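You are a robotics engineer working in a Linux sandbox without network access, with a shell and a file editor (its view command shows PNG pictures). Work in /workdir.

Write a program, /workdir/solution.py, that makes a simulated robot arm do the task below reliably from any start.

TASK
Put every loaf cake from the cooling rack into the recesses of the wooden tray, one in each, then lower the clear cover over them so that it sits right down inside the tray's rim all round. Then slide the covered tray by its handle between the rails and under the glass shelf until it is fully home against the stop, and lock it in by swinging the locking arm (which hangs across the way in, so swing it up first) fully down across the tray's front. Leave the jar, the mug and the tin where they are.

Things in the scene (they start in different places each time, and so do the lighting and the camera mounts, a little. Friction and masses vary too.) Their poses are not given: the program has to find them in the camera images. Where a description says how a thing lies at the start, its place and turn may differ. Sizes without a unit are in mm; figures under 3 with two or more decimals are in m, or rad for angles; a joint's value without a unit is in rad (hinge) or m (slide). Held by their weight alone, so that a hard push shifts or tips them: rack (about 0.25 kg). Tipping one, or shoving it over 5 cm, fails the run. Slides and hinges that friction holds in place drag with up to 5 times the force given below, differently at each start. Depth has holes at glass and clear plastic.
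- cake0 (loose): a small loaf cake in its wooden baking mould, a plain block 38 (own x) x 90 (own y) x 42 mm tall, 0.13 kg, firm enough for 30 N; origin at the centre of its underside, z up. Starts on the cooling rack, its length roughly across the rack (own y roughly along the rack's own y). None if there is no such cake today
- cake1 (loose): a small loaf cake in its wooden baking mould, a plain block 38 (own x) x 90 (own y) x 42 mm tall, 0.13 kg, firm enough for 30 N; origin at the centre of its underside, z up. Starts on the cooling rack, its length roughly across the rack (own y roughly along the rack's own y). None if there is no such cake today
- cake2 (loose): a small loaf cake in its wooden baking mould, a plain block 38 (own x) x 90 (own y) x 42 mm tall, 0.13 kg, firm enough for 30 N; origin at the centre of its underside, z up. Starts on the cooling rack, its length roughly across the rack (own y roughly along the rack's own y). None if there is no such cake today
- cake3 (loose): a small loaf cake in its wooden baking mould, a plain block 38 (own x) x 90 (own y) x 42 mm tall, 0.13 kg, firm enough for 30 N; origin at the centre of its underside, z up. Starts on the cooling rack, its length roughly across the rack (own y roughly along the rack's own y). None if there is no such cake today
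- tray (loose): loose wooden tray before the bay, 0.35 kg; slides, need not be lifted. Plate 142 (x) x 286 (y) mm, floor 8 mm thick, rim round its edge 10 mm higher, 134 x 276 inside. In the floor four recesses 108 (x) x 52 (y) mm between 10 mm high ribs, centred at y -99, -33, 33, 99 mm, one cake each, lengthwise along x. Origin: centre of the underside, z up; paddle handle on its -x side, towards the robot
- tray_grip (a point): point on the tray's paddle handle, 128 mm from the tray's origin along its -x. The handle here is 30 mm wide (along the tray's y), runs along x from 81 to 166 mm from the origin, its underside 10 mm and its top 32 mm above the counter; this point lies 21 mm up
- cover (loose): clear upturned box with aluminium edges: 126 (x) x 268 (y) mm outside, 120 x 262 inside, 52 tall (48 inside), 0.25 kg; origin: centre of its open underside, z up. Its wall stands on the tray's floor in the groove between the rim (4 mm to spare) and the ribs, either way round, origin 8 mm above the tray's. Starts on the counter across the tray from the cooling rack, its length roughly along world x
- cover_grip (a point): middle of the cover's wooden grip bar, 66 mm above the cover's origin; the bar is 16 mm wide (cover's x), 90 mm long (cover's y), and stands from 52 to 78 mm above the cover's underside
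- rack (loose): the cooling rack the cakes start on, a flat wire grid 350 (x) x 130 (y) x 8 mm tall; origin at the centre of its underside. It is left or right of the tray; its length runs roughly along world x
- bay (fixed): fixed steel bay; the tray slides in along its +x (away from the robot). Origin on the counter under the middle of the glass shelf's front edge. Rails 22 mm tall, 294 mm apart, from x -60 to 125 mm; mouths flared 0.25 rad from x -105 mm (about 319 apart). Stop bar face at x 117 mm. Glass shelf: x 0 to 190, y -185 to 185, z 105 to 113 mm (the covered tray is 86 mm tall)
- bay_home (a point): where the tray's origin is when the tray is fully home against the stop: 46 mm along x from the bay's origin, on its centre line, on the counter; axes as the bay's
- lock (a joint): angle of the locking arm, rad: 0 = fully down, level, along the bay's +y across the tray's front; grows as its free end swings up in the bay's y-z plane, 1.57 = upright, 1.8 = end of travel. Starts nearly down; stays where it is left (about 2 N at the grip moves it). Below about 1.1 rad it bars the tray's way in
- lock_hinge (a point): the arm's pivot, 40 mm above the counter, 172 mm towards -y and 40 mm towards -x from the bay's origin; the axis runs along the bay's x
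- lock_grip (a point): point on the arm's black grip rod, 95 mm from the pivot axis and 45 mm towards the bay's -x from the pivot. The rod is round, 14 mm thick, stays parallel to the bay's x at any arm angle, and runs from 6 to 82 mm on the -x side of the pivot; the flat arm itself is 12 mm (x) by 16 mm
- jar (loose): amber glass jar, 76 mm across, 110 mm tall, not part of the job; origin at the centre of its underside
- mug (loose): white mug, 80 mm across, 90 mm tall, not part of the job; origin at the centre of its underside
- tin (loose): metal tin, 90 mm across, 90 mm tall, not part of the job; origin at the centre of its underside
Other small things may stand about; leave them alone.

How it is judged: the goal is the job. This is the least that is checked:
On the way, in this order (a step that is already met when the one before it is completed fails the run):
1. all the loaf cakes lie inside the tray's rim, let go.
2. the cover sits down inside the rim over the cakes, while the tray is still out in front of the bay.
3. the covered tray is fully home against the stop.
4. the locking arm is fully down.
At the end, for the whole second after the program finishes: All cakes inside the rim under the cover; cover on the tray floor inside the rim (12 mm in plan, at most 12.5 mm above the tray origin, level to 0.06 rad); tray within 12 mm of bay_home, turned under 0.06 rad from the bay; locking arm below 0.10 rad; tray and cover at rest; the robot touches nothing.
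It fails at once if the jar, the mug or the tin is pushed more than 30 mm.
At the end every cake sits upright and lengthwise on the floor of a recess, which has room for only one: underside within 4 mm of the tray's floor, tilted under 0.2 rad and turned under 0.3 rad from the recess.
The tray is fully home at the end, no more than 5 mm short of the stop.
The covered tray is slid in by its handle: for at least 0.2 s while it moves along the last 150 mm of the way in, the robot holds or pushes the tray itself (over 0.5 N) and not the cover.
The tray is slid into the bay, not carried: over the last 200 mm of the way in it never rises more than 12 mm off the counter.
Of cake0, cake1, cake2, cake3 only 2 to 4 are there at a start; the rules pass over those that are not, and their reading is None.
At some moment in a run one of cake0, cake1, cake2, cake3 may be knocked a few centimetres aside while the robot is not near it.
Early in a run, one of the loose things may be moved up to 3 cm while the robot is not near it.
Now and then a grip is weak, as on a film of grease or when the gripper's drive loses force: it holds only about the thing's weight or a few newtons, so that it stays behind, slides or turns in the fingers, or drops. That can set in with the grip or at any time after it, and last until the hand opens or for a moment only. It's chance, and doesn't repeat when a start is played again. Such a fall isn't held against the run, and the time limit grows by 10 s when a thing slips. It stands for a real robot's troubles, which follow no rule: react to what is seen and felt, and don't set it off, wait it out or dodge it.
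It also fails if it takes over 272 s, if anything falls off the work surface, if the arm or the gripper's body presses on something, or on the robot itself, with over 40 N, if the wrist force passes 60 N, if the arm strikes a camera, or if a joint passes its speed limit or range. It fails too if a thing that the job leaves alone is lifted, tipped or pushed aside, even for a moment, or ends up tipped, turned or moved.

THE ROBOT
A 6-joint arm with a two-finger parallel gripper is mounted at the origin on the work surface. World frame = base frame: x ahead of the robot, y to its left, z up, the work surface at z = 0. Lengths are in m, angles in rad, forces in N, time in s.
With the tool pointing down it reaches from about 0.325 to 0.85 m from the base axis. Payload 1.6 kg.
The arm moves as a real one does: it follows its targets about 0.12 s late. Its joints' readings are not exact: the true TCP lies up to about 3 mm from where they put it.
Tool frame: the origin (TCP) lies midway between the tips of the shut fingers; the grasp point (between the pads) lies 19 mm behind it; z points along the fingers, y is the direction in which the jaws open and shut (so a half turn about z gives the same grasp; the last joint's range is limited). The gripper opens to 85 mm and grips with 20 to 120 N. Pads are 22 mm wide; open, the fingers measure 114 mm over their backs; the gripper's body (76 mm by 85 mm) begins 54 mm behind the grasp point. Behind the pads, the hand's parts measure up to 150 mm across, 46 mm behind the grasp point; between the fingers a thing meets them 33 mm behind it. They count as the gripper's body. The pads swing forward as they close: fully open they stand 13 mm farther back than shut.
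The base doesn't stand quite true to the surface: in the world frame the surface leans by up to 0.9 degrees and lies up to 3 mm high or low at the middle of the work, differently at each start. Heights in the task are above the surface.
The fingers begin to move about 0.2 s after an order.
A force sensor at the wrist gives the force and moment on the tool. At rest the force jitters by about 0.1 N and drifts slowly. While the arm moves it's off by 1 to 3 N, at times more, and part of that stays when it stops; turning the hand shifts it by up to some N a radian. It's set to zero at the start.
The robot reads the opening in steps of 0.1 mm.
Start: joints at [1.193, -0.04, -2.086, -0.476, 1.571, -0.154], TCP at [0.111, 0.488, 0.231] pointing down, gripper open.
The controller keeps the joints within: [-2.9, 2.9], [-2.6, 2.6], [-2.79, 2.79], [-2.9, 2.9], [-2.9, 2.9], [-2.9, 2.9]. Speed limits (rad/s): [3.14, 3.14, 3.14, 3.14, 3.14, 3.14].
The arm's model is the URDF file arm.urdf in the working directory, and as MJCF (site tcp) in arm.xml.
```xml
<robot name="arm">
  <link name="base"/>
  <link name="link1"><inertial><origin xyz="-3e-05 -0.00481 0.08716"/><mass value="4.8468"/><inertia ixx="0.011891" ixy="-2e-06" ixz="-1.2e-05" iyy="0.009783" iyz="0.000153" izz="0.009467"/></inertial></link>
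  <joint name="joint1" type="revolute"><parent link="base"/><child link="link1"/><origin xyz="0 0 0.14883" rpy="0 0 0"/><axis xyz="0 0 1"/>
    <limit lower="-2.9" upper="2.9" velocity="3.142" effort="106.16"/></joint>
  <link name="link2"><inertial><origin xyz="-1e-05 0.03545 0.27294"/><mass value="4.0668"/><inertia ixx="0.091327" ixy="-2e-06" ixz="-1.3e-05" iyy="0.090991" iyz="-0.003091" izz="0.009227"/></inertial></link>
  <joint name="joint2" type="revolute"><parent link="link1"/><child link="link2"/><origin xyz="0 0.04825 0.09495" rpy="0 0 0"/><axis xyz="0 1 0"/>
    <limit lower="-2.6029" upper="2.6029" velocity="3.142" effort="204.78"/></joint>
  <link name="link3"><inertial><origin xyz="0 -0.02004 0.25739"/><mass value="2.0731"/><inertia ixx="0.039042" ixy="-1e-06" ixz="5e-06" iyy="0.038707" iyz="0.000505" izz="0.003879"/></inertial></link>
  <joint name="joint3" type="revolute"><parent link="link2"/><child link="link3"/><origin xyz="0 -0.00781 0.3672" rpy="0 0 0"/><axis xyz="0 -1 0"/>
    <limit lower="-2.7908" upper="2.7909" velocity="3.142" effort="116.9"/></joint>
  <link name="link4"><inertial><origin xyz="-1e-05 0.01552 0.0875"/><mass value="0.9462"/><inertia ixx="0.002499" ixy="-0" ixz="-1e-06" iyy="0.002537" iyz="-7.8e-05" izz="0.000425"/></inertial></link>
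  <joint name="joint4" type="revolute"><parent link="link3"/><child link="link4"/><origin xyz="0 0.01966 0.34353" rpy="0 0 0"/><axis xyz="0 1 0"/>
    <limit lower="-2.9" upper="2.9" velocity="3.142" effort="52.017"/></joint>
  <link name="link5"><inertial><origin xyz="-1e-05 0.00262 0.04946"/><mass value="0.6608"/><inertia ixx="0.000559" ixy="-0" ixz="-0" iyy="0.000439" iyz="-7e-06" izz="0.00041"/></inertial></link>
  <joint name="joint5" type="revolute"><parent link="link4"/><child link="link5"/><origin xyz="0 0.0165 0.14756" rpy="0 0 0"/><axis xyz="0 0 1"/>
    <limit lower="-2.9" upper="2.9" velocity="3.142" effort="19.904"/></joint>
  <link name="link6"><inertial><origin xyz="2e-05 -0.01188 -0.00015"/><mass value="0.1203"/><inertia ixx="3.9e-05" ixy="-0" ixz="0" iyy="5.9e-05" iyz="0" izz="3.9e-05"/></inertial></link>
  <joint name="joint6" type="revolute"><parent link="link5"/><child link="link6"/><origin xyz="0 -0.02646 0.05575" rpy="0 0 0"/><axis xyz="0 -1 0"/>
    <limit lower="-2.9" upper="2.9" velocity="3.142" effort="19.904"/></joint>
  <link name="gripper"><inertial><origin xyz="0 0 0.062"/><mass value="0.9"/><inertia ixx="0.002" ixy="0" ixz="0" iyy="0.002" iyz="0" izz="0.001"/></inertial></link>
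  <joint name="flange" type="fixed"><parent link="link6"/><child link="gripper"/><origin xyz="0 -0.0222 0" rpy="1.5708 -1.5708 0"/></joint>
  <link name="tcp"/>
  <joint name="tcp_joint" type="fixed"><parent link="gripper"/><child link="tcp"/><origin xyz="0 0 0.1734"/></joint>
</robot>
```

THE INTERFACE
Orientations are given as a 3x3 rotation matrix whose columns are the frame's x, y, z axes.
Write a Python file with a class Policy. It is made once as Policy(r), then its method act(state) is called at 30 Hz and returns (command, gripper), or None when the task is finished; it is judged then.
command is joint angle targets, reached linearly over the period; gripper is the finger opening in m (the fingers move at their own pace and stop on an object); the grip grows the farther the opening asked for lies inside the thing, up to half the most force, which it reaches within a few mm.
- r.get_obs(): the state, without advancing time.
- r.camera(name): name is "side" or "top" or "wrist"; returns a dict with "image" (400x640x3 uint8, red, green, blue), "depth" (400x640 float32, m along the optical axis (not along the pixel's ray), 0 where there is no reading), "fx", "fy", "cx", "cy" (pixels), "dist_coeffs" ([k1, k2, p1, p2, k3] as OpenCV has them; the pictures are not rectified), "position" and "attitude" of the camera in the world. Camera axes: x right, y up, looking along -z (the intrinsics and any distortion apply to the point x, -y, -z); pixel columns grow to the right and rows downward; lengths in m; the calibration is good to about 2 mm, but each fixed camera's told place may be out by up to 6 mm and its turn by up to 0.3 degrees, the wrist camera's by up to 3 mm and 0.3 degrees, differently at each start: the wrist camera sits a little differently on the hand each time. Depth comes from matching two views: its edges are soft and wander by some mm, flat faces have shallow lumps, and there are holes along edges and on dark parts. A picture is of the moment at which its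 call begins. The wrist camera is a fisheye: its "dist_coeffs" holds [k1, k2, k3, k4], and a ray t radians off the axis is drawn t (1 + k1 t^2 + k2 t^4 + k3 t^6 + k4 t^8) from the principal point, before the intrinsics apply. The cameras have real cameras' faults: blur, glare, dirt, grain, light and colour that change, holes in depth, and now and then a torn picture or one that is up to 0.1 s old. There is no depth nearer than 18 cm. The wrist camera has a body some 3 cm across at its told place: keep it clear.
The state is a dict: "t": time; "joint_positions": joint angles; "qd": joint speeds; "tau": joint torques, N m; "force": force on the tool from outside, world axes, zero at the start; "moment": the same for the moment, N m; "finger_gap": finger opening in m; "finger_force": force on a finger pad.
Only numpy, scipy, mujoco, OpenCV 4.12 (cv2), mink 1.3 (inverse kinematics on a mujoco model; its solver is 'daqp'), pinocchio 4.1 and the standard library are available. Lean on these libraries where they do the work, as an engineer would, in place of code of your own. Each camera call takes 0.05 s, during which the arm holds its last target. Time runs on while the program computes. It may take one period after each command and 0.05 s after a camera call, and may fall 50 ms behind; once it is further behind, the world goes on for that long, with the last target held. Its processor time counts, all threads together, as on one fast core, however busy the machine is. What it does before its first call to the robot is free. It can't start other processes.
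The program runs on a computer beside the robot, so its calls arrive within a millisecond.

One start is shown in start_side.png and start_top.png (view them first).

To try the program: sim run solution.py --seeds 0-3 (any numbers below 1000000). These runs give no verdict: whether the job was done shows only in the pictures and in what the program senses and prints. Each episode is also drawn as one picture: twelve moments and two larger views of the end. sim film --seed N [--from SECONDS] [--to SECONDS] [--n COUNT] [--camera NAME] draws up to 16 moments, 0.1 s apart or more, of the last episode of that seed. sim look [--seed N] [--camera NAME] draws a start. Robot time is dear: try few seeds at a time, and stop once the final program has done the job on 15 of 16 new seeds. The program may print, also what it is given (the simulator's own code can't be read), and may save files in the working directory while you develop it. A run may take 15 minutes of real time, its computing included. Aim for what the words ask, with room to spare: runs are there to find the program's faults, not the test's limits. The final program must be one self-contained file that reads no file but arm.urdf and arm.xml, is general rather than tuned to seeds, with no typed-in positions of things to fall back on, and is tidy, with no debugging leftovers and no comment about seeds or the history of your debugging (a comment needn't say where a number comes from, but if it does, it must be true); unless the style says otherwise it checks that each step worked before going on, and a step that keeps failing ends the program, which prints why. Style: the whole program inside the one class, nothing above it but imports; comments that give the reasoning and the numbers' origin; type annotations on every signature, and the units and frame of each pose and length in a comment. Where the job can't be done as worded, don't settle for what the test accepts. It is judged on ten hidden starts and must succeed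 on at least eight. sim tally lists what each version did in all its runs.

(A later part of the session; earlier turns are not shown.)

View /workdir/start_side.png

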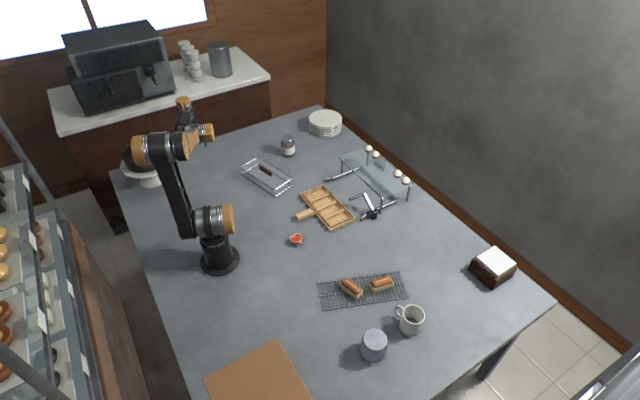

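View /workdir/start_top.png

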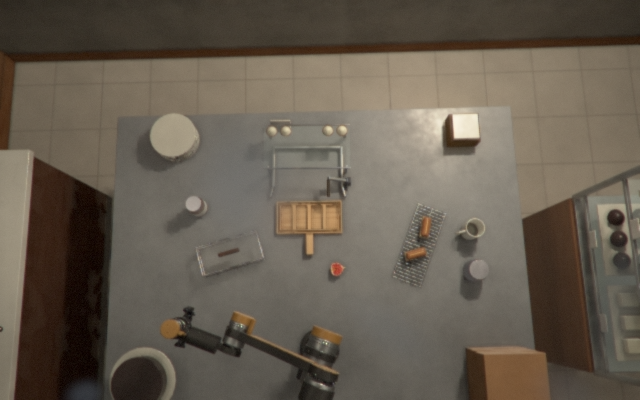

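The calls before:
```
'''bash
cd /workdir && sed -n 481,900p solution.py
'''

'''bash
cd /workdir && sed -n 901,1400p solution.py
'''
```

```text
        raise self.GiveUp("the cover is no longer to be seen")

    def cover_grasp(self) -> Array:
        """The hand's pose on the middle of the bar, fingertips 5 mm above the lid, the way round that is handier."""
        grasps = [self.nearest_turn(self.compose(self.cover, [0, 0, 0.057, side * np.pi / 2, 0, 0]))
                  for side in (-1, 1)]
        return self.handiest(grasps)

    def handiest(self, poses: list[Array]) -> Array:
        """Of some hand poses, the one that needs the least turning and leaves the last joint 0.5 rad to spare."""
        costs = [abs(pose[3] - self.hand[3]) + 10 * (abs(pose[3] - self.bearing(pose)) > 2.4) for pose in poses]
        return poses[int(np.argmin(costs))]

    def carry_cover(self, goal: Array) -> Steps:
        """Takes the cover from where it was last measured to the pose `goal`, either way round; true if it arrived."""
        if not (yield from self.take(self.cover_grasp(), 0.045, 0.016, grip=60.0)):
            return False
        self.relief[self.footprint(self.cover, self.COVER_BODY, 0.008)] = 0.0
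        # The jaws have centred and squared the bar; along it, and in height, the hand sits where it came down.
        grasp = self.relative(self.cover, self.felt_pose())
        grasp[0], grasp[3] = 0.0, np.sign(grasp[3]) * np.pi / 2
        load = self.load_points(grasp, self.COVER_BODY)
        target = self.handiest([self.nearest_turn(self.compose(self.compose(goal, [0, 0, 0, flip, 0, 0]), grasp))
                                for flip in (0, np.pi)])
        self.cover = None  # in the hand it is no obstacle
        arrived = yield from self.carry(target, load, hover=True, lowest=grasp[2] + 0.064)  # m; cakes reach 0.050
        if arrived:
            yield from self.set_down(target, exact=True)
        else:
            self.say("the cover did not stay in the fingers")
        self.cover = np.array([*self.hand[:2], goal[2], self.hand[3] + np.pi / 2, 0, 0])
        yield from self.let_go(0.045)
        return arrived

    def cover_is_seated(self) -> bool:
        """Whether the cover is on the tray and down at its floor's height, which it can only be inside the rim."""
        near = np.linalg.norm(self.cover[:2] - self.tray[:2]) < 0.035  # m; the tray may have been nudged meanwhile
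        return bool(near and self.cover_stands_at(self.FLOOR))

    def cover_stands_at(self, height: float) -> bool:
        """Whether all four corners of the cover's underside are at this height (m) above the counter.

        They are measured to about 0.3 mm. The rim or a rib would raise them by 10 mm, a cake on a rib by about 4.
        """
        corners = self.place(self.cover, np.array(list(product((-0.063, 0.063), (-0.134, 0.134), (0.0,)))))
        return bool(np.abs(corners[:, 2] - height).max() < 0.003)

    def crusts_show(self, view: View) -> bool:
        """Whether, through the seated cover, a whole crust's width shows in each filled recess.

        A cake may be knocked over while the cover is fetched, and there is no depth through the lid. A crust is
        about twice as red as the mould and shadow that border it. A cake on its side shows only 14 mm of crust,
        too little to lie under both of the strips tried, 22 mm apart.
        """
        down = view.sight[..., 2] < -0.5
        spots = view.eye + view.sight[down] * ((0.047 - view.eye[2]) / view.sight[down][:, 2:])  # at crust height
        along = self.tray[3] + (self.cover[3] - self.tray[3] + np.pi / 2) % np.pi - np.pi / 2
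        x, y, _ = self.local([*self.cover[:3], along, 0, 0], spots).T
        shown = set()
        for end in (-1, 1):  # the bar hides the cakes' middles, and its shadow dulls one of their ends
            band = (np.abs(x - end * 0.027) < 0.009) & (np.abs(y) < 0.14)
            across, redness = y[band], view.redness[down][band]
            for number, shift in product(self.filled, np.linspace(-0.009, 0.009, 10)):
                strips = [np.median(redness[np.abs(across - self.RECESSES[number] - shift - offset) < 0.003])
                          for offset in (-0.011, 0.011, -0.022, 0.022)]
                if min(strips[:2]) > 1.15 * max(*strips[2:], 0.01):
                    shown.add(number)
        return shown == self.filled

    # ------------------------------------------------------------------ sliding the tray in

    def slide_home(self) -> Steps:
        """Grips the handle, lines the tray up with the rails and pushes until the stop is both felt and seen."""
        grasp = np.array([-0.122, 0, 0.011, 0, 0, 0])  # hand pose, tray frame; the pads span the handle's height
        stops = 0  # pushes in a row that ended against something
        for attempt in range(self.TRIES + 1):
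            # The cover hides the rim from above, so the camera stands over the handle to see the near side.
            view = yield from self.look(self.compose(self.tray, grasp)[:2], self.tray[3], height=0.17)
            tray = self.find_tray(view, self.tray, covered=True)
            if tray is None:
                continue
            self.note_covered_tray(tray)
            x = self.relative(self.bay, tray)[0]  # m, bay frame
            # The camera places the tray to about 1.5 mm; after two pushes that ended alike the feel counts for more.
            home = stops > 0 and self.is_home(tray, 0.0015 * min(stops, 2))
            if attempt:
                self.say(f"the tray is {'home' if home else 'not surely home'}, seen {1000 * (x - self.HOME):+.1f} mm")
            if home:
                return
            if attempt < self.TRIES and (yield from self.take(self.compose(tray, grasp), 0.056, 0.030, grip=60.0)):
                # At bay x -0.185 m the tray's front is 9 mm short of the rails' mouths; a jammed tray goes back there.
                jammed = stops > 0 and self.HOME - x > 0.015
                start = -0.185 if jammed else np.clip(x, -0.185, self.HOME - 0.005)
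                lined_up = self.compose(self.bay, grasp + [start, 0, 0, 0, 0, 0])
                yield from self.move(lined_up, speed=0.04, spin=0.2, until=self.pressed(25.0))
                stops = stops + 1 if (yield from self.push_to_stop(self.HOME + grasp[0])) else 0
                self.note_covered_tray(self.compose(self.felt_pose() * [1, 1, 0, 1, 0, 0], [-grasp[0], 0, 0, 0, 0, 0]))
                yield from self.let_go(0.056)
        raise self.GiveUp("the tray could not be brought home against the stop")

    def note_covered_tray(self, pose: Array) -> None:
        """Takes this as the tray's pose, with the cover riding on it."""
        self.tray, self.cover = pose, self.compose(pose, [0, 0, self.FLOOR, 0, 0, 0])

    def is_home(self, tray: Array, slack: float) -> bool:
        """Whether a tray at this pose is square between the rails and at most `slack` (m) short of the stop."""
        x, y, _, yaw, _, _ = self.relative(self.bay, tray)
        return bool(self.HOME - x < slack and abs(y) < 0.008 and abs(yaw) < 0.045)  # m, m, rad; bay frame

    def push_to_stop(self, goal: float) -> Steps:
        """Pushes along the bay's x until something stops the hand, due at bay x `goal` (m); true if so felt.

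        The arm is stiff, some 15 N to the mm, and late, so it is the low speed that keeps a jam's force small.
        """
        axes = self.turn(self.bay)
        drag, speed = 8.0, 0.0  # N, m/s
        while (left := goal - self.relative(self.bay, self.hand)[0]) > -0.012:
            if self.state["finger_force"] < 15.0:  # N; the tray could slew, or the hand slide on into the cover
                self.say("the grip on the handle went slack")
                return False
            force = axes.inv().apply(self.force() - self.unloaded)
            if -force[0] > drag + (7.0 if left < 0.012 else 14.0) or np.linalg.norm(force) > self.MOST_FORCE:
                yield from self.ease_off(axes.apply([-1, 0, 0]))
                return True
            if left > 0.015:
                drag += 0.05 * (min(-force[0], 12.0) - drag)  # the sliding friction, averaged over about 0.7 s
            speed = min(speed + 0.003, 0.04, 0.005 + 1.5 * max(left - 0.006, 0))
            step = np.array([speed, *self.give_way(force[1:])]) * self.PERIOD
            yield self.order(self.hand + [*axes.apply(step), 0, 0, 0])
        return False

    def ease_off(self, direction: Array) -> Steps:
        """Backs away along `direction` until under 5 N push the hand that way, so it won't jump as it lets go."""
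        for _ in range(30):
            if (self.force() - self.unloaded) @ direction < 5.0:
                return
            yield self.order(self.hand + [*(0.0001 * direction), 0, 0, 0])

    @staticmethod
    def give_way(force: Array) -> Array:
        """The speed (m/s) at which the hand yields to a force (N), past the 2 N that the sensor is off in motion."""
        return np.clip(0.0004 * (force - np.clip(force, -2.0, 2.0)), -0.012, 0.012)

    # ------------------------------------------------------------------ lock

    def swing_lock(self, goal: float) -> Steps:
        """Swings the locking arm to the angle `goal` (rad) by its rod; returns the View that shows it there.

        The hand stays upright all the way, and the round rod turns between the pads.
        """
        for attempt in range(self.TRIES + 1):
            spot = self.place(self.bay, np.array([-0.07, -0.05, 0]))[:2]  # m, bay frame: sees both rails and the lock
            view = yield from self.look(spot, self.bay[3], height=0.22)  # m; the raised rod is then in depth range
            self.measure_bay(view)
            if abs(self.lock - goal) < (0.05 if goal == 0 else 0.17):  # rad; down means under 0.10
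                self.say(f"the lock stands at {self.lock:.2f} rad")
                return view
            if attempt == self.TRIES:
                break
            # Turning between the pads, the rod creeps some 7 mm along them: towards the tips as it is raised.
            if (yield from self.take(self.rod_grasp(0.022 if goal else 0.014), 0.040, 0.014, grip=35.0)):
                # Down, it is driven on past its end of travel, so that the end itself stops it.
                yield from self.follow_arc(goal if goal else -0.16)
                yield from self.let_go(0.040)
        raise self.GiveUp(f"the lock stays at {self.lock:.2f} rad instead of {goal:.2f}")

    def rod_grasp(self, depth: float) -> Array:
        """The hand's pose that has the middle of the lock's rod between the pads, `depth` (m) up from their tips."""
        rod = self.HINGE + [-0.048, 0.095 * np.cos(self.lock), 0.095 * np.sin(self.lock)]  # m, bay frame
        return self.compose(self.bay, [rod[0], rod[1], rod[2] - depth, 0, 0, 0])

    def follow_arc(self, goal: float) -> Steps:
        """Leads the gripped rod round to the angle `goal`, yielding across its way, until it is there or held up."""
        axes = self.turn(self.bay)
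        angle, sense, rate, drag = self.lock, np.sign(goal - self.lock), 0.0, 14.0  # rad, sign, rad/s, N
        while (left := sense * (goal - angle)) > 0 and not self.emptied():
            tangent = max(angle, 0.0)  # what lies past the end of travel is only the rod's creep, straight down
            onward = sense * axes.apply([0, -np.sin(tangent), np.cos(tangent)])
            force = self.force() - self.unloaded
            resistance, ending = -force @ onward, sense < 0 and angle < 0.10
            if resistance > drag + (8.0 if ending else 18.0) or np.linalg.norm(force) > self.MOST_FORCE:
                yield from self.ease_off(-onward)
                return
            if not ending:
                drag += 0.08 * (min(resistance, 20.0) - drag)  # the friction, averaged over about 0.4 s
            rate = min(rate + 0.02, 0.42, 0.08 + 2.0 * (max(angle - 0.10, 0) if sense < 0 else left))
            angle += sense * rate * self.PERIOD
            step = (0.095 * rate * onward + self.give_way(force + resistance * onward)) * self.PERIOD
            yield self.order(self.hand + [*step, 0, 0, 0])
        yield from self.wait(0.2)

    # ------------------------------------------------------------------ handling

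    def approach(self, pose: Array) -> Steps:
        """Brings the hand to `pose` along its fingers; false if it ran into something on the way."""
        pose = self.nearest_turn(pose)
        near = self.nearest_turn(self.compose(pose, [0, 0, 0.045, 0, 0, 0]))  # m back: the tips are still clear there
        yield from self.travel(np.array([*near[:2], max(near[2], min(self.hand[2], self.TRAVEL)), *near[3:]]))
        if not (yield from self.move(near, speed=0.2, until=self.pressed(10.0))):
            return False
        return (yield from self.move(pose, speed=0.042, until=self.pressed(7.0)))

    def take(self, pose: Array, opening: float, width: float, grip: float, doubt: float = 0.0) -> Steps:
        """Comes to `pose` with the fingers at `opening` (m) and grips there as `close_on` does; true if it holds."""
        self.opening = opening
        if (yield from self.approach(pose)):
            yield from self.wait(0.2)
            self.unloaded = self.force()
            yield from self.close_on(width, grip, doubt)
            if abs(self.state["finger_gap"] - width) < 0.006 and not self.emptied():
                return True
            self.say(f"the fingers closed to {1000 * self.state['finger_gap']:.1f} mm, not to {1000 * width:.0f}")
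        else:
            self.say("the fingers met something on the way down")
        yield from self.let_go(opening)
        return False

    def close_on(self, width: float, grip: float, doubt: float) -> Steps:
        """Closes the fingers with the force `grip` (N) on a thing `width` thick, or up to `doubt` more (m).

        As measured, the pads press with 45 N for each mm by which the order lies inside the gap that is read, and
        the thing gives a further 0.02 mm per N. Over the doubtful stretch the order leads the gap by only that
        much, so the force cannot overshoot wherever the thing is met.
        """
        lead = grip / 45000  # m
        self.opening = width + doubt - (0.0 if doubt else lead + grip * 2e-5)
        yield from self.wait(0.3)
        yield from self.fingers_at_rest()
        still = 0  # periods since the fingers last moved
        while doubt and still < 11 and self.opening > width - 0.006:
            order = self.state["finger_gap"] - lead
            still = 0 if order < self.opening - 1e-5 else still + 1
            self.opening = min(self.opening, order)
            yield from self.wait(self.PERIOD)

    def fingers_at_rest(self) -> Steps:
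        """Waits, 2 s at most, until the gap changes by no more than one step of its reading (0.1 mm)."""
        for _ in range(15):
            gap = self.state["finger_gap"]
            yield from self.wait(0.13)
            if abs(self.state["finger_gap"] - gap) < 0.00015:
                return

    def emptied(self) -> bool:
        """Whether the fingers have closed as far as ordered and press on nothing."""
        return self.state["finger_gap"] < self.opening + 0.00025 and self.state["finger_force"] < 1.0

    def carry(self, goal: Array, load: Array, hover: bool = False, lowest: float = 0.0) -> Steps:
        """Lifts the load (points, hand frame) and carries it level to the pose `goal`; false if it was lost.

        A load that falls a long way tumbles, so it goes no higher than the things on its way ask, and round the
        raised lock rather than over it. With `hover` it stays at that height above the goal. `lowest` is a floor (m)
        for the TCP's height.
        """
        body, ground = np.vstack([load, self.hand_points(self.state["finger_gap"])]), self.ground(margin=0.012)
        routes = []
        for bow in (0.0, 0.03, 0.06, 0.09, -0.05):  # m towards the base
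            way = self.path(goal, np.linspace(0, 1, 20), bow)
            needed = max(pose[2] - self.room(pose, body, ground) for pose in way) + 0.014  # m, with room to spare
            height = max(needed, lowest, 0.0 if hover else goal[2], self.hand[2] - 0.03)
            routes.append((height + 0.2 * abs(bow), height, bow))
        _, height, bow = min(routes)
        raised = np.array([*self.hand[:2], max(height, self.hand[2]), *self.hand[3:]])
        if ((yield from self.move(raised, 0.12, until=self.upset(15.0)))
                and (yield from self.move(np.array([*goal[:2], height, *goal[3:]]), 0.17, 0.8, self.upset(15.0), bow))):
            return True
        if not self.emptied():  # it ran into something, so it is lowered where it is rather than dropped
            self.say("the load ran into something")
            yield from self.set_down(np.array([*self.hand[:2], -load[:, 2].min(), *self.hand[3:]]))
        return False

    def set_down(self, pose: Array, exact: bool = False) -> Steps:
        """Lowers the load, due to touch with the hand at `pose`, until the wrist feels it stand on something.

        With `exact` the arm is trimmed first. The last stretch goes at 11 mm/s, which keeps the touch under 10 N.
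        """
        above = pose + [0, 0, 0.015, 0, 0, 0]  # m; just over the tray's rim and ribs
        if (yield from self.move(above, speed=0.05, until=self.upset(7.0))):
            yield from (self.settle() if exact else self.wait(0.15))
            hanging, felt = self.force()[2], 0
            # Contact must be felt twice running, since the sensor has blips.
            while felt < 2 and self.hand[2] > pose[2] - 0.008 and not self.emptied():
                yield self.order(self.hand - [0, 0, 0.011 * self.PERIOD, 0, 0, 0])
                felt = felt + 1 if self.force()[2] - hanging > 4.0 else 0
            yield self.order(self.hand + [0, 0, 0.001, 0, 0, 0])  # takes back what the arm is behind by
        yield from self.ease_off(np.array([0, 0, 1.0]))

    def upset(self, limit: float) -> Callable[[], bool]:
        """A test for the load having left the fingers, or run into something with more than `limit` (N)."""
        pressed = self.pressed(limit)

        def test() -> bool:
            return pressed() or self.emptied()
        return test

    def let_go(self, opening: float) -> Steps:
        """Opens the fingers to `opening` (m) and draws the hand clear."""
        self.opening = max(opening, self.state["finger_gap"] + 0.006)
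        yield from self.wait(0.3)
        yield from self.fingers_at_rest()
        yield from self.withdraw()

    def withdraw(self) -> Steps:
        """Draws the hand 40 mm back along its fingers, which clears whatever was between them."""
        yield from self.move(self.nearest_turn(self.compose(self.hand, [0, 0, 0.04, 0, 0, 0])), speed=0.1)
        self.trim[:] = 0

    # ------------------------------------------------------------------ motion

    def look(self, spot: Array, yaw: float, height: float) -> Steps:
        """Puts the camera over (x, y) `spot`, the TCP at `height` (m) and the hand at `yaw`; returns the View."""
        lever = 0.069 * np.array([np.cos(yaw), np.sin(yaw)])  # m, from the TCP to the camera's told place, in plan
        pose = self.nearest_turn(np.array([*(spot - lever), height, yaw, 0, 0]))
        reach = np.linalg.norm(pose[:2])
        pose[:2] *= np.clip(reach, self.NEAREST, self.FARTHEST - 0.05) / reach
        yield from self.travel(pose)
        return (yield from self.picture())

    def travel(self, goal: Array) -> Steps:
        """Moves the empty hand to the pose `goal`: up as far as the way asks, across, then down."""
        body, ground = self.hand_points(0.085), self.ground(margin=0.02)
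        shares = np.linspace(0, 1, 20)
        lack = np.array([0.02 - self.room(pose, body, ground) for pose in self.path(goal, shares)])
        if lack.max() > 0:
            needed = (self.hand[2] + shares * (goal[2] - self.hand[2]) + lack).max()
            height = max(min(needed, self.TRAVEL + 0.05), min(self.hand[2], goal[2]))
            if height > self.hand[2]:
                yield from self.move(np.array([*self.hand[:2], height, *self.hand[3:]]))
            if height > goal[2]:
                yield from self.move(np.array([*goal[:2], height, *goal[3:]]))
        yield from self.move(goal)

    def path(self, goal: Array, shares: Array, bow: float = 0.0) -> Array:
        """Hand poses at these shares of the way to `goal`, bent `bow` (m) towards the base and kept within reach."""
        poses = self.hand + shares[:, None] * (goal - self.hand)
        reach = np.linalg.norm(poses[:, :2], axis=1)
        limits = min(self.NEAREST, *reach[[0, -1]]), max(self.FARTHEST, *reach[[0, -1]])
        poses[:, :2] *= (np.clip(reach - bow * np.sin(np.pi * shares), *limits) / reach)[:, None]
        return poses

    def move(self, goal: Array, speed: float = 0.28, spin: float = 1.1, until: Callable[[], bool] | None = None,
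             bow: float = 0.0) -> Steps:
        """Moves to the pose `goal` along `path`; false if the test `until` stopped it first.

        The TCP's mean speed is at most `speed` (m/s), and a joint's `spin` (rad/s). The profile is minimum jerk,
        which peaks at 1.9 times the mean, so 1.1 rad/s leaves a third of the joints' limit unused.
        """
        joints = [self.solve(self.hand, self.joints, 1)]
        for pose in self.path(goal, np.linspace(0, 1, 11), bow)[1:]:
            joints.append(self.solve(pose, joints[-1], 3))
        angle = 10 * np.abs(np.diff(joints, axis=0)).max()  # rad, as if the busiest joint kept its top pace throughout
        distance = np.hypot(np.linalg.norm(goal[:3] - self.hand[:3]), 2 * bow)
        if distance < 1e-4 and angle < 1e-3:
            return True
        duration = max(distance / speed, angle / spin, 1.6 * np.sqrt(distance), 0.7 * np.sqrt(angle), 0.25)
        time = np.linspace(0, 1, int(duration / self.PERIOD) + 2)[1:]
        for pose in self.path(goal, time ** 3 * (10 - 15 * time + 6 * time ** 2), bow):
            yield self.order(pose)
            if until is not None and until():
                # The arm is 0.12 s behind its target and would go on pressing, so the target comes back to it.
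                yield self.order((self.hand + self.felt_pose()) / 2)
                return False
        return True

    def pressed(self, limit: float) -> Callable[[], bool]:
        """A test for the wrist force having changed by more than `limit` (N) from what it is now."""
        rest = self.force()

        def test() -> bool:
            return bool(np.linalg.norm(self.force() - rest) > limit)
        return test

    def force(self) -> Array:
        """The wrist force (N); the counter leans too little for the frame to matter."""
        return np.array(self.state["force"])

    def wait(self, duration: float) -> Steps:
        """Holds the last command for `duration` (s)."""
        for _ in range(round(duration / self.PERIOD)):
            yield self.joints + self.trim, self.opening

    def settle(self) -> Steps:
        """Trims away the joints' standing error, which is worth about 1 mm at the TCP."""
        yield from self.wait(0.4)
        self.trim += self.joints - self.state["joint_positions"]
        yield from self.wait(0.3)

    def order(self, pose: Array) -> Command:
        """The command that puts the hand at `pose`; no joint is asked for more than 2.7 of its 3.14 rad/s."""
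        self.hand = np.array(pose)
        step = self.solve(pose, self.joints, 2) - self.joints
        self.joints = self.joints + step / max(1.0, np.abs(step).max() / (2.7 * self.PERIOD))
        return self.joints + self.trim, self.opening

    def solve(self, pose: Array, joints: Array, rounds: int) -> Array:
        """Inverse kinematics for a hand pose, by Newton rounds from `joints` (rad)."""
        tool = np.eye(4)  # world frame; the tool's z runs along the fingers, against the hand frame's
        tool[:3, :3] = (self.turn(self.counter) * self.turn(pose)).as_matrix() * [1, -1, -1]
        tool[:3, 3] = self.place(self.counter, pose[:3])
        self.tcp_task.set_target(mink.SE3.from_matrix(tool))
        self.arm.update(joints)
        for _ in range(rounds):
            step = mink.solve_ik(self.arm, [self.tcp_task], 1.0, "daqp", damping=1e-6)
            self.arm.integrate_inplace(step / max(1.0, np.abs(step).max() / 0.5), 1.0)
        return self.arm.q.copy()

    def reachable(self, pose: Array) -> bool:
        """Whether the arm gets to this hand pose well inside its joints' range, with its wrist clear of the counter."""
        start = np.array([self.bearing(pose), *self.joints[1:5], self.bearing(pose) - pose[3]])
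        joints = self.solve(pose, np.clip(start, *(0.95 * self.model.jnt_range.T)), 12)
        there = np.linalg.norm(self.tcp_task.compute_error(self.arm)) < 1e-3
        inside = np.all(np.abs(joints) < self.model.jnt_range[:, 1] - 0.06)
        return bool(there and inside and self.arm.data.body("link4").xpos[2] > 0.15)

    def felt_pose(self) -> Array:
        """The hand's pose by the joints' readings."""
        self.arm.update(np.array(self.state["joint_positions"]))
        tool = self.arm.get_transform_frame_to_world("tcp", "site").as_matrix()
        angles = Rotation.from_matrix(tool[:3, :3] * [1, -1, -1]).as_euler("ZYX")
        return self.nearest_turn(self.relative(self.counter, np.array([*tool[:3, 3], *angles])))
```

```text

    def nearest_turn(self, pose: Array) -> Array:
        """The same hand pose with its yaw within half a turn of its bearing, as the last joint's range has it."""
        pose = np.array(pose, float)
        pose[3] = self.bearing(pose) + (pose[3] - self.bearing(pose) + np.pi) % (2 * np.pi) - np.pi
        return pose

    # ------------------------------------------------------------------ room to move

    def hand_points(self, opening: float) -> Array:
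        """Points (m, hand frame) on the hand's underside with the fingers at `opening`, from the task's sizes."""
        half = opening / 2
        back = 0.013 * (opening / 0.085) ** 2  # the pads swing back on an arc as they open
        fine = [[-0.012, 0.012, half, half + 0.015, back, back], [-0.012, 0.012, -half - 0.015, -half, back, back]]
        coarse = [[-0.020, 0.020, -half - 0.033, half + 0.033, back + 0.036, back + 0.036],  # knuckles
                  [-0.042, 0.042, -0.068, 0.068, 0.070, 0.070],  # body
                  [0.050, 0.088, -0.020, 0.020, 0.122, 0.122]]  # camera, 69 mm out and 142 mm up
        wrist = [[-0.048, 0.048, -0.048, 0.048, 0.090, 0.270]]  # up to its last joints; it matters when the hand leans
        return np.vstack([self.box_points(np.array(boxes), spacing)
                          for boxes, spacing in ((fine, 0.004), (coarse, 0.008), (wrist, 0.02))])

    def load_points(self, grasp: Array, boxes: Array) -> Array:
        """Points (m, hand frame) through a thing's boxes when the hand has the pose `grasp` in the thing's frame."""
        return self.local(grasp, self.box_points(boxes, 0.012))

    @staticmethod
    def cake_box(size: Array) -> Array:
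        """A cake of this size (m) as a box in its Cake pose's frame."""
        return np.array([[-size[0] / 2, size[0] / 2, -size[1] / 2, size[1] / 2, -size[2], 0]])

    @staticmethod
    def box_points(boxes: Array, spacing: float = 0.008) -> Array:
        """A grid of points through the boxes, at most `spacing` (m) apart."""
        grids = [np.meshgrid(*[np.linspace(low, high, int(np.ceil((high - low) / spacing)) + 1)
                               for low, high in box.reshape(3, 2)]) for box in boxes]
        return np.vstack([np.stack(grid, axis=-1).reshape(-1, 3) for grid in grids])

    def ground(self, margin: float = 0.0, without: tuple[Array, Array] | None = None) -> Array:
        """Map of the heights (m) to keep above, spread sideways by `margin` (m), less one thing (pose, boxes).

        The shelf and the cover give no depth, and the lock is often too near to give any, so they come from models.
        """
        ground = np.nan_to_num(self.relief)
        if without is not None:
            ground[self.footprint(*without, 0.005)] = 0.0
        solids = [] if self.cover is None else [(self.cover, self.COVER_BODY), (self.cover, self.COVER_BAR)]
        if self.bay is not None:
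            arm = self.compose(self.bay, [*self.HINGE, 0, 0, self.lock])
            solids += [(self.bay, self.BAY_SHELF), (arm, self.LOCK_ARM), (arm, self.LOCK_ROD)]
        for pose, boxes in solids:
            cells = self.footprint(pose, boxes, 0.0)
            ground[cells] = np.maximum(ground[cells], self.place(pose, self.box_points(boxes, 1.0))[:, 2].max())
        across = 2 * round(margin / self.CELL) + 1
        return cv2.dilate(ground, cv2.getStructuringElement(cv2.MORPH_ELLIPSE, (across, across)))

    def room(self, pose: Array, body: Array, ground: Array) -> float:
        """The least height (m) above `ground` of the points `body`, given in the frame of `pose`."""
        points = self.place(pose, body)
        return float((points[:, 2] - ground[self.cells(points)]).min())

    def footprint(self, pose: Array, boxes: Array, margin: float) -> Array:
        """Map of the cells under the boxes of a thing at `pose`, the boxes grown by `margin` (m)."""
        mask = np.zeros(self.MAP_SHAPE, np.uint8)
        for box in boxes + margin * np.array([-1, 1, -1, 1, 0, 0]):
            corners = self.place(pose, np.array(list(product(*box.reshape(3, 2)))))
            outline = 16 * ((corners[:, :2] - self.MAP_CORNER) / self.CELL - 0.5)
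            cv2.fillConvexPoly(mask, cv2.convexHull(outline[:, ::-1].round().astype(np.int32)), 1, shift=4)
        return mask > 0

    def cells(self, points: Array) -> tuple[Array, Array]:
        """Map indices of points; those beyond the map fall on its border."""
        index = np.clip((points[:, :2] - self.MAP_CORNER) // self.CELL, 0, np.array(self.MAP_SHAPE) - 1).astype(int)
        return index[:, 0], index[:, 1]

    def cell_places(self) -> Array:
        """(x, y) of every map cell's middle."""
        return self.MAP_CORNER + (np.moveaxis(np.indices(self.MAP_SHAPE), 0, -1) + 0.5) * self.CELL

    # ------------------------------------------------------------------ seeing

    def picture(self) -> Steps:
        """Takes a wrist picture once the arm is still, enters it in the relief and returns it as a View."""
        for _ in range(self.TRIES):
            yield from self.wait(0.35)  # s; the arm lags by 0.12 and a picture may be 0.1 old
            view = self.read(self.r.camera("wrist"))
            if view is not None:
                fresh = self.height_map(view.points[view.solid])
                # Far off, the view is so slanting that it sees little of the tops, so it only fills gaps there.
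                near = np.linalg.norm(self.cell_places() - view.eye[:2], axis=-1) < 0.9 * view.eye[2]
                self.relief = np.where(np.isfinite(fresh) & (near | np.isnan(self.relief)), fresh, self.relief)
                return view
        raise self.GiveUp("the wrist camera does not show a flat counter")

    def read(self, shot: dict[str, Any]) -> View | None:
        """Turns a wrist picture into points, levelled on the counter that it shows; None if it shows none."""
        if self.rays is None:
            pixels = np.moveaxis(np.indices(shot["depth"].shape)[::-1], 0, -1).astype(float)
            matrix = np.array([[shot["fx"], 0, shot["cx"]], [0, shot["fy"], shot["cy"]], [0, 0, 1]])
            flat = cv2.fisheye.undistortPoints(pixels, matrix, np.array(shot["dist_coeffs"]))
            self.rays = np.dstack([flat[..., 0], -flat[..., 1], -np.ones(flat.shape[:2])])
        # Beyond 70 degrees off the axis (tangent 2.75) depth along the axis places a point too poorly.
        seen = (shot["depth"] > 0) & (np.abs(self.rays[..., :2]).max(axis=-1) < 2.75)
        eye = np.array(shot["position"]) + self.turn(self.hand).apply(self.mount_error)  # world frame
        sight = self.rays @ np.array(shot["attitude"]).T
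        points = sight[seen] * shot["depth"][seen, None] + eye
        sample = points[::7]
        sample = sample[(np.linalg.norm(sample[:, :2] - eye[:2], axis=1) < 0.5) & (np.abs(sample[:, 2]) < 0.03)]
        if len(sample) < 1000:
            return None
        terms, plane = np.c_[sample[:, :2], np.ones(len(sample))], np.zeros(3)
        for band in (0.03, 0.008, 0.005, 0.003, 0.002, 0.002, 0.002):  # m; narrows until the tray and rack drop out
            flat = np.abs(sample[:, 2] - terms @ plane) < band
            plane = np.linalg.lstsq(terms[flat], sample[flat, 2], rcond=None)[0]
        if flat.mean() < 0.5 or np.abs(plane[:2]).max() > 0.03:
            return None
        # Turning the points about the camera until this plane is level takes out the camera's own tilt error.
        level = self.plane_pose(plane)
        above = self.local(level, eye)[2]
        eye_seen = np.array([*self.local(self.counter, eye)[:2], above])
        sight = sight @ self.turn(level).as_matrix()
        points = sight[seen] * shot["depth"][seen, None] + eye_seen
        heights = np.full(seen.shape, np.inf, np.float32)
        heights[seen] = points[:, 2]
        lowest, highest = cv2.erode(heights, np.ones((3, 3)))[seen], cv2.dilate(heights, np.ones((3, 3)))[seen]
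        solid = (points[:, 2] - lowest < 0.005) | (highest - points[:, 2] < 0.003)
        colour = cv2.blur(shot["image"], (3, 3)) + 1.0
        colour /= np.median(colour[seen][np.abs(points[:, 2]) < 0.002][::20], axis=0)
        colour /= colour.sum(axis=-1, keepdims=True)
        return self.View(points, colour[seen], solid, eye_seen, plane, sight, colour[..., 0] - colour[..., 1])

    @staticmethod
    def plane_pose(plane: Array) -> Array:
        """The pose (world frame) whose xy plane is z = a x + b y + c."""
        return np.array([0, 0, plane[2], 0, -np.arctan(plane[0]), np.arctan(plane[1])])

    def set_counter(self, plane: Array) -> None:
        """Lays the counter frame on a plane (world frame), leaving the hand where it is."""
        world = self.compose(self.counter, self.hand)
        self.counter = self.plane_pose(plane)
        self.hand = self.nearest_turn(self.relative(self.counter, world))

    def merge(self, views: list[View]) -> View:
        """Joins views, taking each patch of counter from the camera that stood nearest to it, with some overlap."""
        parts = []
        for view in views:
            away = [np.linalg.norm(view.points[:, :2] - other.eye[:2], axis=1) for other in [view, *views]]
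            keep = away[0] < np.min(away, axis=0) + 0.08
            parts.append((view.points[keep], view.colour[keep], view.solid[keep]))
        points, colour, solid = [np.concatenate(part) for part in zip(*parts)]
        return replace(views[-1], points=points, colour=colour, solid=solid)

    def height_map(self, points: Array) -> Array:
        """Map of the highest point (m) in each cell; gaps one cell wide are filled, the rest is NaN."""
        heights = np.full(self.MAP_SHAPE, -1, np.float32)
        np.maximum.at(heights, self.cells(points), points[:, 2].astype(np.float32))
        heights = np.where(heights > -1, heights, cv2.morphologyEx(heights, cv2.MORPH_CLOSE, np.ones((3, 3))))
        heights[[0, -1]], heights[:, [0, -1]] = -1, -1
        return np.where(heights > -0.02, heights, np.nan)

    def match(self, layers: list[tuple[Array, Array, float]], yaws: Array, allowed: Array) -> tuple[Array, float]:
        """The level pose, with its origin on an `allowed` cell, at which a template fits best, and its score.

        A layer is (map of flags, boxes, weight), and scores its weight times the share of set flags under its boxes.
        """
        half = int(max(np.hypot(np.abs(boxes[:, :2]).max(), np.abs(boxes[:, 2:4]).max())
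                       for _, boxes, _ in layers) / self.CELL) + 1
        column, row, width, height = cv2.boundingRect(allowed.astype(np.uint8))
        window = np.s_[row:row + height + 2 * half, column:column + width + 2 * half]
        maps = [np.pad(flags.astype(np.float32), half)[window] for flags, _, _ in layers]
        barred = ~allowed[row:row + height, column:column + width]
        centre = self.MAP_CORNER + (half + 0.5) * self.CELL
        best, best_score = np.zeros(6), -np.inf
        for yaw in yaws:
            score = np.where(barred, -np.inf, 0.0)
            for flags, (_, boxes, weight) in zip(maps, layers):
                stamp = self.footprint([*centre, 0, yaw, 0, 0], boxes * [1, 1, 1, 1, 0, 0], -0.001)
                stamp = stamp[:2 * half + 1, :2 * half + 1].astype(np.float32)
                score += weight / stamp.sum() * cv2.matchTemplate(flags, stamp, cv2.TM_CCORR)
            if score.max() > best_score:
                cell = np.array(np.unravel_index(np.argmax(score), score.shape)) + [row, column]
                best, best_score = np.array([*(self.MAP_CORNER + (cell + 0.5) * self.CELL), 0, yaw, 0, 0]), score.max()
        return best, float(best_score)

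    def around(self, spot: Sequence[float], radius: float) -> Array:
        """Map of the cells within `radius` (m) of (x, y)."""
        mask = np.zeros(self.MAP_SHAPE, np.uint8)
        row, column = self.cells(np.array([spot[:2]]))
        return cv2.circle(mask, (int(column[0]), int(row[0])), round(radius / self.CELL), 1, -1) > 0

    @staticmethod
    def distance(points: Array, boxes: Array, rounding: float = 0.0) -> Array:
        """Signed distance (m) from points to the nearest of the boxes, their edges rounded to a radius (m)."""
        nearest = np.full(len(points), np.inf)
        axes = np.ascontiguousarray(points.T)
        for box in boxes:
            x, y, z = [np.abs(axis - (low + high) / 2) - (high - low) / 2 + rounding
                       for axis, low, high in zip(axes, box[::2], box[1::2])]
            outside = np.sqrt(np.maximum(x, 0) ** 2 + np.maximum(y, 0) ** 2 + np.maximum(z, 0) ** 2)
            nearest = np.minimum(nearest, outside + np.minimum(np.maximum(np.maximum(x, y), z), 0) - rounding)
        return nearest

    @staticmethod
    def refine(misfit: Callable[[Array, Array], Array], guess: Array, free: Sequence[int], points: Array,
               most: int = 2500) -> Array:
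        """Adjusts the `free` entries of `guess` (3 lengths, then angles) until `misfit(guess, points)` (m) is least.

        The loss is Cauchy's, first at 4 mm to pull in from a cell or two away, then at the depth's own noise, 1 mm.
        """
        points, values = points[::len(points) // most + 1], np.array(guess, float)
        # The solver's first step is one unit long, so units of 2 mm and 0.02 rad keep it from leaping a thin part.
        units = np.diag(np.where(np.arange(len(values)) < 3, 0.002, 0.02))[list(free)]

        def residuals(change: np.ndarray) -> np.ndarray:
            return misfit(values + change @ units, points)
        for scale in (0.004, 0.001):
            fit = least_squares(residuals, np.zeros(len(units)), loss="cauchy", f_scale=scale, ftol=2e-4, max_nfev=15)
            values = values + fit.x @ units
        return values

    def find_tray(self, view: View, near: Array | None, covered: bool = False) -> Array | None:
        """The tray's pose, sought near an earlier one or, without that, all over the map; None if it is not there."""
        heights = self.height_map(view.points)
        raised = np.abs(heights - 0.018) < 0.005
        # Template boxes are in the thing's own frame, like the models; their heights are not used.
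        beside = np.array([[-160, -90, 22, 40, 0, 0], [-160, -90, -40, -22, 0, 0], [-190, -174, -15, 15, 0, 0],
                           [-90, -78, 25, 140, 0, 0], [-90, -78, -140, -25, 0, 0]]) / 1000  # bare counter
        layers = [(np.abs(heights - 0.032) < 0.005, self.TRAY_HANDLE, 1.0), (heights > 0.005, beside, -1.0),
                  (raised, self.TRAY_RIM[:1] if covered else np.vstack([self.TRAY_RIM, self.TRAY_RIBS]), 1.0)]
        if near is None:  # its handle is towards the robot
            pose, score = self.match(layers, np.arange(-0.7, 0.71, 0.05), self.around([0, 0], self.FARTHEST))
        else:
            pose, score = self.match(layers, near[3] + np.arange(-0.32, 0.33, 0.04), self.around(near, 0.09))
        own = self.local(pose, view.points)
        # Flat faces say nothing about the pose in plan, so the points used are those within 7 mm of a wall.
        close = np.flatnonzero((np.abs(own[:, 0] + 0.047) < 0.128) & (np.abs(own[:, 1]) < 0.152) & (own[:, 2] < 0.036))
        walls = self.TRAY[1:] * [1, 1, 1, 1, 0, 0] + [0, 0, 0, 0, -1, 1]
        close = close[np.abs(self.distance(own[close], walls)) < 0.007]
        if score < 0.6 or len(close) < 300:
            return None

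        def misfit(pose: np.ndarray, points: np.ndarray) -> np.ndarray:
            return np.minimum(self.distance(self.local(pose, points), self.TRAY), points[:, 2])
        return self.refine(misfit, pose, (0, 1, 3), view.points[close], most=4000)

    def find_cover(self, view: View, near: Array | None) -> Array | None:
        """The cover's pose, tilt included: it shows as a bar and thin edges round a hole in the depth."""
        heights = self.height_map(view.points)
        lid = np.array([[-52, -18, -120, 120, 0, 0], [18, 52, -120, 120, 0, 0], [-18, 18, 60, 120, 0, 0],
                        [-18, 18, -120, -60, 0, 0]]) / 1000  # cover frame: where there is only clear plastic
        high = (heights > 0.04) & (heights < 0.15)
        layers = [(high & (heights > 0.065), self.COVER_BAR, 1.0), (np.isfinite(heights), lid, -2.0),
                  (cv2.dilate(high.astype(np.uint8), np.ones((3, 3))), self.COVER_EDGES, 1.0)]
        allowed = self.around([0, 0], self.FARTHEST) if near is None else self.around(near, 0.15)
        allowed &= (heights > 0.065) & (heights < 0.15) & ~self.footprint(self.bay, self.BAY_SHELF, 0.01)
        if not allowed.any():
            return None
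        pose, score = self.match(layers, np.arange(0, np.pi, 0.06), allowed)
        own = np.abs(self.local(pose, view.points))
        bar = (own[:, 0] < 0.016) & (own[:, 1] < 0.055) & (view.points[:, 2] > 0.06)
        if score < 0.8 or bar.sum() < 30:
            return None
        pose[2] = np.median(view.points[bar, 2]) - 0.078
        model = np.vstack([self.COVER_BAR, self.COVER_EDGES])
        points = view.points[(own[:, 0] < 0.075) & (own[:, 1] < 0.146) & (view.points[:, 2] > pose[2] + 0.025)]

        def misfit(pose: np.ndarray, points: np.ndarray) -> np.ndarray:
            return self.distance(self.local(pose, points), model)
        return self.refine(misfit, pose, range(6), points)

    def search_bay(self, view: View) -> Array:
        """The bay's rough pose: two rails with bare counter between them, and behind that the shelf's hole."""
        heights = self.height_map(view.points)
        rails = np.array([[-100, 0, 147, 165, 0, 0], [-100, 0, -165, -147, 0, 0]]) / 1000  # bay frame, as below
        edge = np.array([[-3, 6, -180, 180, 0, 0]]) / 1000
        layers = [(heights > 0.012, rails, 1.0), (np.abs(heights - 0.110) < 0.010, edge, 1.0),
                  (heights < 0.005, np.array([[-0.1, -0.01, -0.06, 0.135, 0, 0]]), 1.0),
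                  (np.isnan(heights), np.array([[0.06, 0.12, -0.17, 0.17, 0, 0]]), 1.0)]
        before = self.place(self.tray, np.array([0.2, 0, 0]))  # the tray stands before the bay and faces it
        pose, score = self.match(layers, self.tray[3] + np.arange(-0.5, 0.51, 0.025), self.around(before, 0.18))
        if score < 2.0:
            raise self.GiveUp("the bay is nowhere to be seen")
        return pose

    def lock_distance(self, points: Array, angle: float) -> Array:
        """Distance (m) from points in the bay frame to the locking arm and its rod at this angle."""
        own = self.local([*self.HINGE, 0, 0, angle], points)
        return np.minimum(self.distance(own, self.LOCK_ARM), self.distance(own, self.LOCK_ROD, 0.007))

    def search_lock(self, view: View) -> float:
        """The lock's rough angle: the one at which most points lie on it."""
        own = self.local(self.bay, view.points)
        sweep = np.array([[-0.13, -0.028, -0.215, -0.06, 0.03, 0.155]])  # m, bay frame: all that the lock can reach
        own = own[self.distance(own, sweep) < 0]
        angles = np.arange(0, 1.81, 0.02)
        counts = [np.sum(np.abs(self.lock_distance(own, angle)) < 0.003) for angle in angles]
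        return float(angles[np.argmax(counts)])

    def measure_bay(self, view: View) -> None:
        """Fits the bay's pose and the lock's angle together, to the rails, the shelf's edge and the lock itself."""
        def misfit(values: np.ndarray, points: np.ndarray) -> np.ndarray:
            own = self.local(values[:6], points)
            flare = self.local([-0.060, 0.147, 0, -0.25, 0, 0], np.c_[own[:, 0], np.abs(own[:, 1]), own[:, 2]])
            fixed = self.distance(own, np.vstack([self.BAY_RAILS, self.BAY_SHELF, self.LOCK_POST]))
            return np.min([fixed, self.distance(flare, self.BAY_FLARE), self.lock_distance(own, values[6])], axis=0)
        values = np.array([*self.bay, self.search_lock(view)])
        points = view.points[(np.linalg.norm(view.points[:, :2] - self.bay[:2], axis=1) < 0.25)
                             & (view.points[:, 2] > 0.005)]
        for band in (0.012, 0.005):  # m
            values = self.refine(misfit, values, (0, 1, 3, 6), points[np.abs(misfit(values, points)) < band])
        self.bay, self.lock = values[:6], float(values[6])

    def find_cakes(self, view: View, radius: float) -> list[Cake]:
        """The cakes within `radius` (m) of the spot under the camera."""
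        # Glare can wash a cake's colour out, so colour only has to tell it from things as tall as the tin and the mug:
        # crust and mould have over 0.09 more red than blue, steel and china about none.
        keep = view.solid & (view.points[:, 2] > 0.030)
        points, warm = view.points[keep], view.colour[keep, 0] - view.colour[keep, 2] > 0.05
        in_bay = self.local(self.bay, points)
        apart = np.minimum(self.lock_distance(in_bay, self.lock), self.distance(in_bay, self.LOCK_POST)) > 0.008
        heights = self.height_map(points[apart])
        flags = (heights < 0.080) | ((heights < 0.125) & (self.height_map(points[apart & warm]) > 0.080))
        flags &= ~(self.footprint(self.tray, self.TRAY_HANDLE, 0.008) & (heights < 0.036))
        flags &= ~self.footprint(self.bay, self.BAY_SHELF, 0.0) & self.around([0, 0], self.FARTHEST + 0.03)
        if self.cover is not None:
            flags &= ~self.footprint(self.cover, np.vstack([self.COVER_BAR, self.COVER_EDGES]), 0.005)
        allowed = self.around(view.eye, radius)
        core = np.array([[-42, 42, -15, 15, 0, 0]]) / 1000  # cake frame: just inside its outline, and just outside
        ring = np.array([[-45, 45, 20, 25, 0, 0], [-45, 45, -25, -20, 0, 0], [48, 54, -19, 19, 0, 0],
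                         [-54, -48, -19, 19, 0, 0]]) / 1000
        _, labels, stats, _ = cv2.connectedComponentsWithStats(flags.astype(np.uint8))
        cakes = []
        for label in np.flatnonzero(stats[1:, cv2.CC_STAT_AREA] > 90) + 1:  # cells; even an end face has 170
            blob = labels == label
            while blob.sum() > 90 and (blob & allowed).any():  # cakes that touch make one blob
                top = float(np.percentile(heights[blob], 70))
                on_end = bool(top > 0.082 and blob.sum() < 260)
                if on_end:
                    (row, column), _, degrees = cv2.minAreaRect(np.argwhere(blob).astype(np.float32))
                    spot = self.MAP_CORNER + (np.array([row, column]) + 0.5) * self.CELL
                    pose, size = np.array([*spot, top, np.radians(degrees), 0, 0]), np.array([0.040, 0.040, 0.090])
                else:
                    pose, score = self.match([(blob, core, 1.0), (blob, ring, -0.5)], np.arange(0, np.pi, 0.1), blob)
                    if score < 0.6:  # a whole cake scores over 0.9, or 0.8 with another touching it
                        break
                    size = self.UPRIGHT
                    pose[2] = np.percentile(heights[blob & self.footprint(pose, core, 0.0)], 70)
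                cake = self.fit_cake(view, pose, on_end)
                blob &= ~self.footprint(pose, self.cake_box(size), 0.003)
                if cake is not None and allowed[self.cells(cake.pose[None])][0]:
                    cakes.append(cake)
        return cakes

    def fit_cake(self, view: View, pose: Array, on_end: bool) -> Cake | None:
        """Fits a cake to the points about a rough pose, each way up that it might be; None if it is no cake.

        The shape tells how it lies, since the crust is rounded and the mould is square; colour is too easily washed
        out by glare. It is asked only which way the crust faces when that is sideways.
        """
        size = np.array([0.040, 0.040, 0.090]) if on_end else self.UPRIGHT
        close = np.flatnonzero(np.abs(view.points[:, :2] - pose[:2]).max(axis=1) < 0.06)
        own = self.local(pose, view.points[close])
        about = self.distance(own, self.cake_box(size * [1, 1, 0] + [0, 0, 0.03]) + [0, 0, 0, 0, 0, 0.02]) < 0.005
        close, own = close[about], own[about]
        top = (own[:, 2] > -0.010) & view.solid[close]
        if top.sum() < 30:
            return None
        redness = view.colour[close[top], 0] - view.colour[close[top], 1]
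        redder = (redness - redness.mean()) @ own[top, :2]  # direction in which the top gets redder
        if on_end:
            quarters = np.round(np.arctan2(redder[1], redder[0]) / (np.pi / 2))
            pose, lies = self.compose(pose, [0, 0, 0, quarters * np.pi / 2, 0, 0]), [([2, 1, 0], [1, 0, 0])]
        else:
            lies = [([0, 1, 2], [0, 0, 1]), ([0, 1, 2], [0, 0, -1]), ([0, 2, 1], [0, np.sign(redder[1]), 0])]
        fits = [self.fit_lie(view.points[close], self.Cake(pose, self.UPRIGHT[order], np.array(crust, float)))
                for order, crust in lies]
        cake, error = fits[int(np.argmin([error for _, error in fits]))]
        # Real cakes fit to about 0.6 mm, and even on its side one is 38 mm tall, which the tray's handle (32) is not.
        return cake if error < 0.0012 and cake.pose[2] > 0.035 else None

    def fit_lie(self, points: Array, cake: Cake) -> tuple[Cake, float]:
        """Refines the pose of a cake that lies one given way up; also returns the points' mean misfit (m)."""
        # From depth pictures: the crust is the upper 14 mm, 2 mm slimmer than the mould and rounded to 11 mm.
        whole, sides, outward = self.cake_box(cake.size), np.repeat(cake.crust, 2), np.array([-1, 1] * 3)
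        mould = whole - 0.014 * outward * (sides == outward)
        dome = whole - 0.002 * outward * (sides == 0)

        def misfit(pose: np.ndarray, points: np.ndarray) -> np.ndarray:
            own = self.local(pose, points)
            return np.minimum(self.distance(own, mould), self.distance(own, dome, 0.011))
        pose = self.refine(misfit, cake.pose, range(6), points, most=1000)
        return replace(cake, pose=pose), float(np.minimum(np.abs(misfit(pose, points)), 0.003).mean())

    # ------------------------------------------------------------------ poses

    @staticmethod
    def turn(pose: Sequence[float]) -> Rotation:
        """The rotation of a pose."""
        return Rotation.from_euler("ZYX", pose[3:6])

    @staticmethod
    def bearing(pose: Sequence[float]) -> float:
        """The direction (rad) of a place from the robot's base."""
        return float(np.arctan2(pose[1], pose[0]))

    def place(self, pose: Sequence[float], points: Array) -> Array:
        """Points (m) given in the frame of `pose`, in the frame that the pose itself is given in."""
        return points @ self.turn(pose).as_matrix().T + pose[:3]

    def local(self, pose: Sequence[float], points: Array) -> Array:
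        """The reverse of `place`."""
        return (points - pose[:3]) @ self.turn(pose).as_matrix()

    def compose(self, pose: Sequence[float], inner: Sequence[float]) -> Array:
        """The pose `inner`, given in the frame of `pose`, in the frame that `pose` is given in."""
        return np.array([*self.place(pose, np.array(inner[:3])), *(self.turn(pose) * self.turn(inner)).as_euler("ZYX")])

    def relative(self, pose: Sequence[float], other: Sequence[float]) -> Array:
        """The pose `other` in the frame of `pose`."""
        angles = (self.turn(pose).inv() * self.turn(other)).as_euler("ZYX")
        return np.array([*self.local(pose, np.array(other[:3])), *angles])
```

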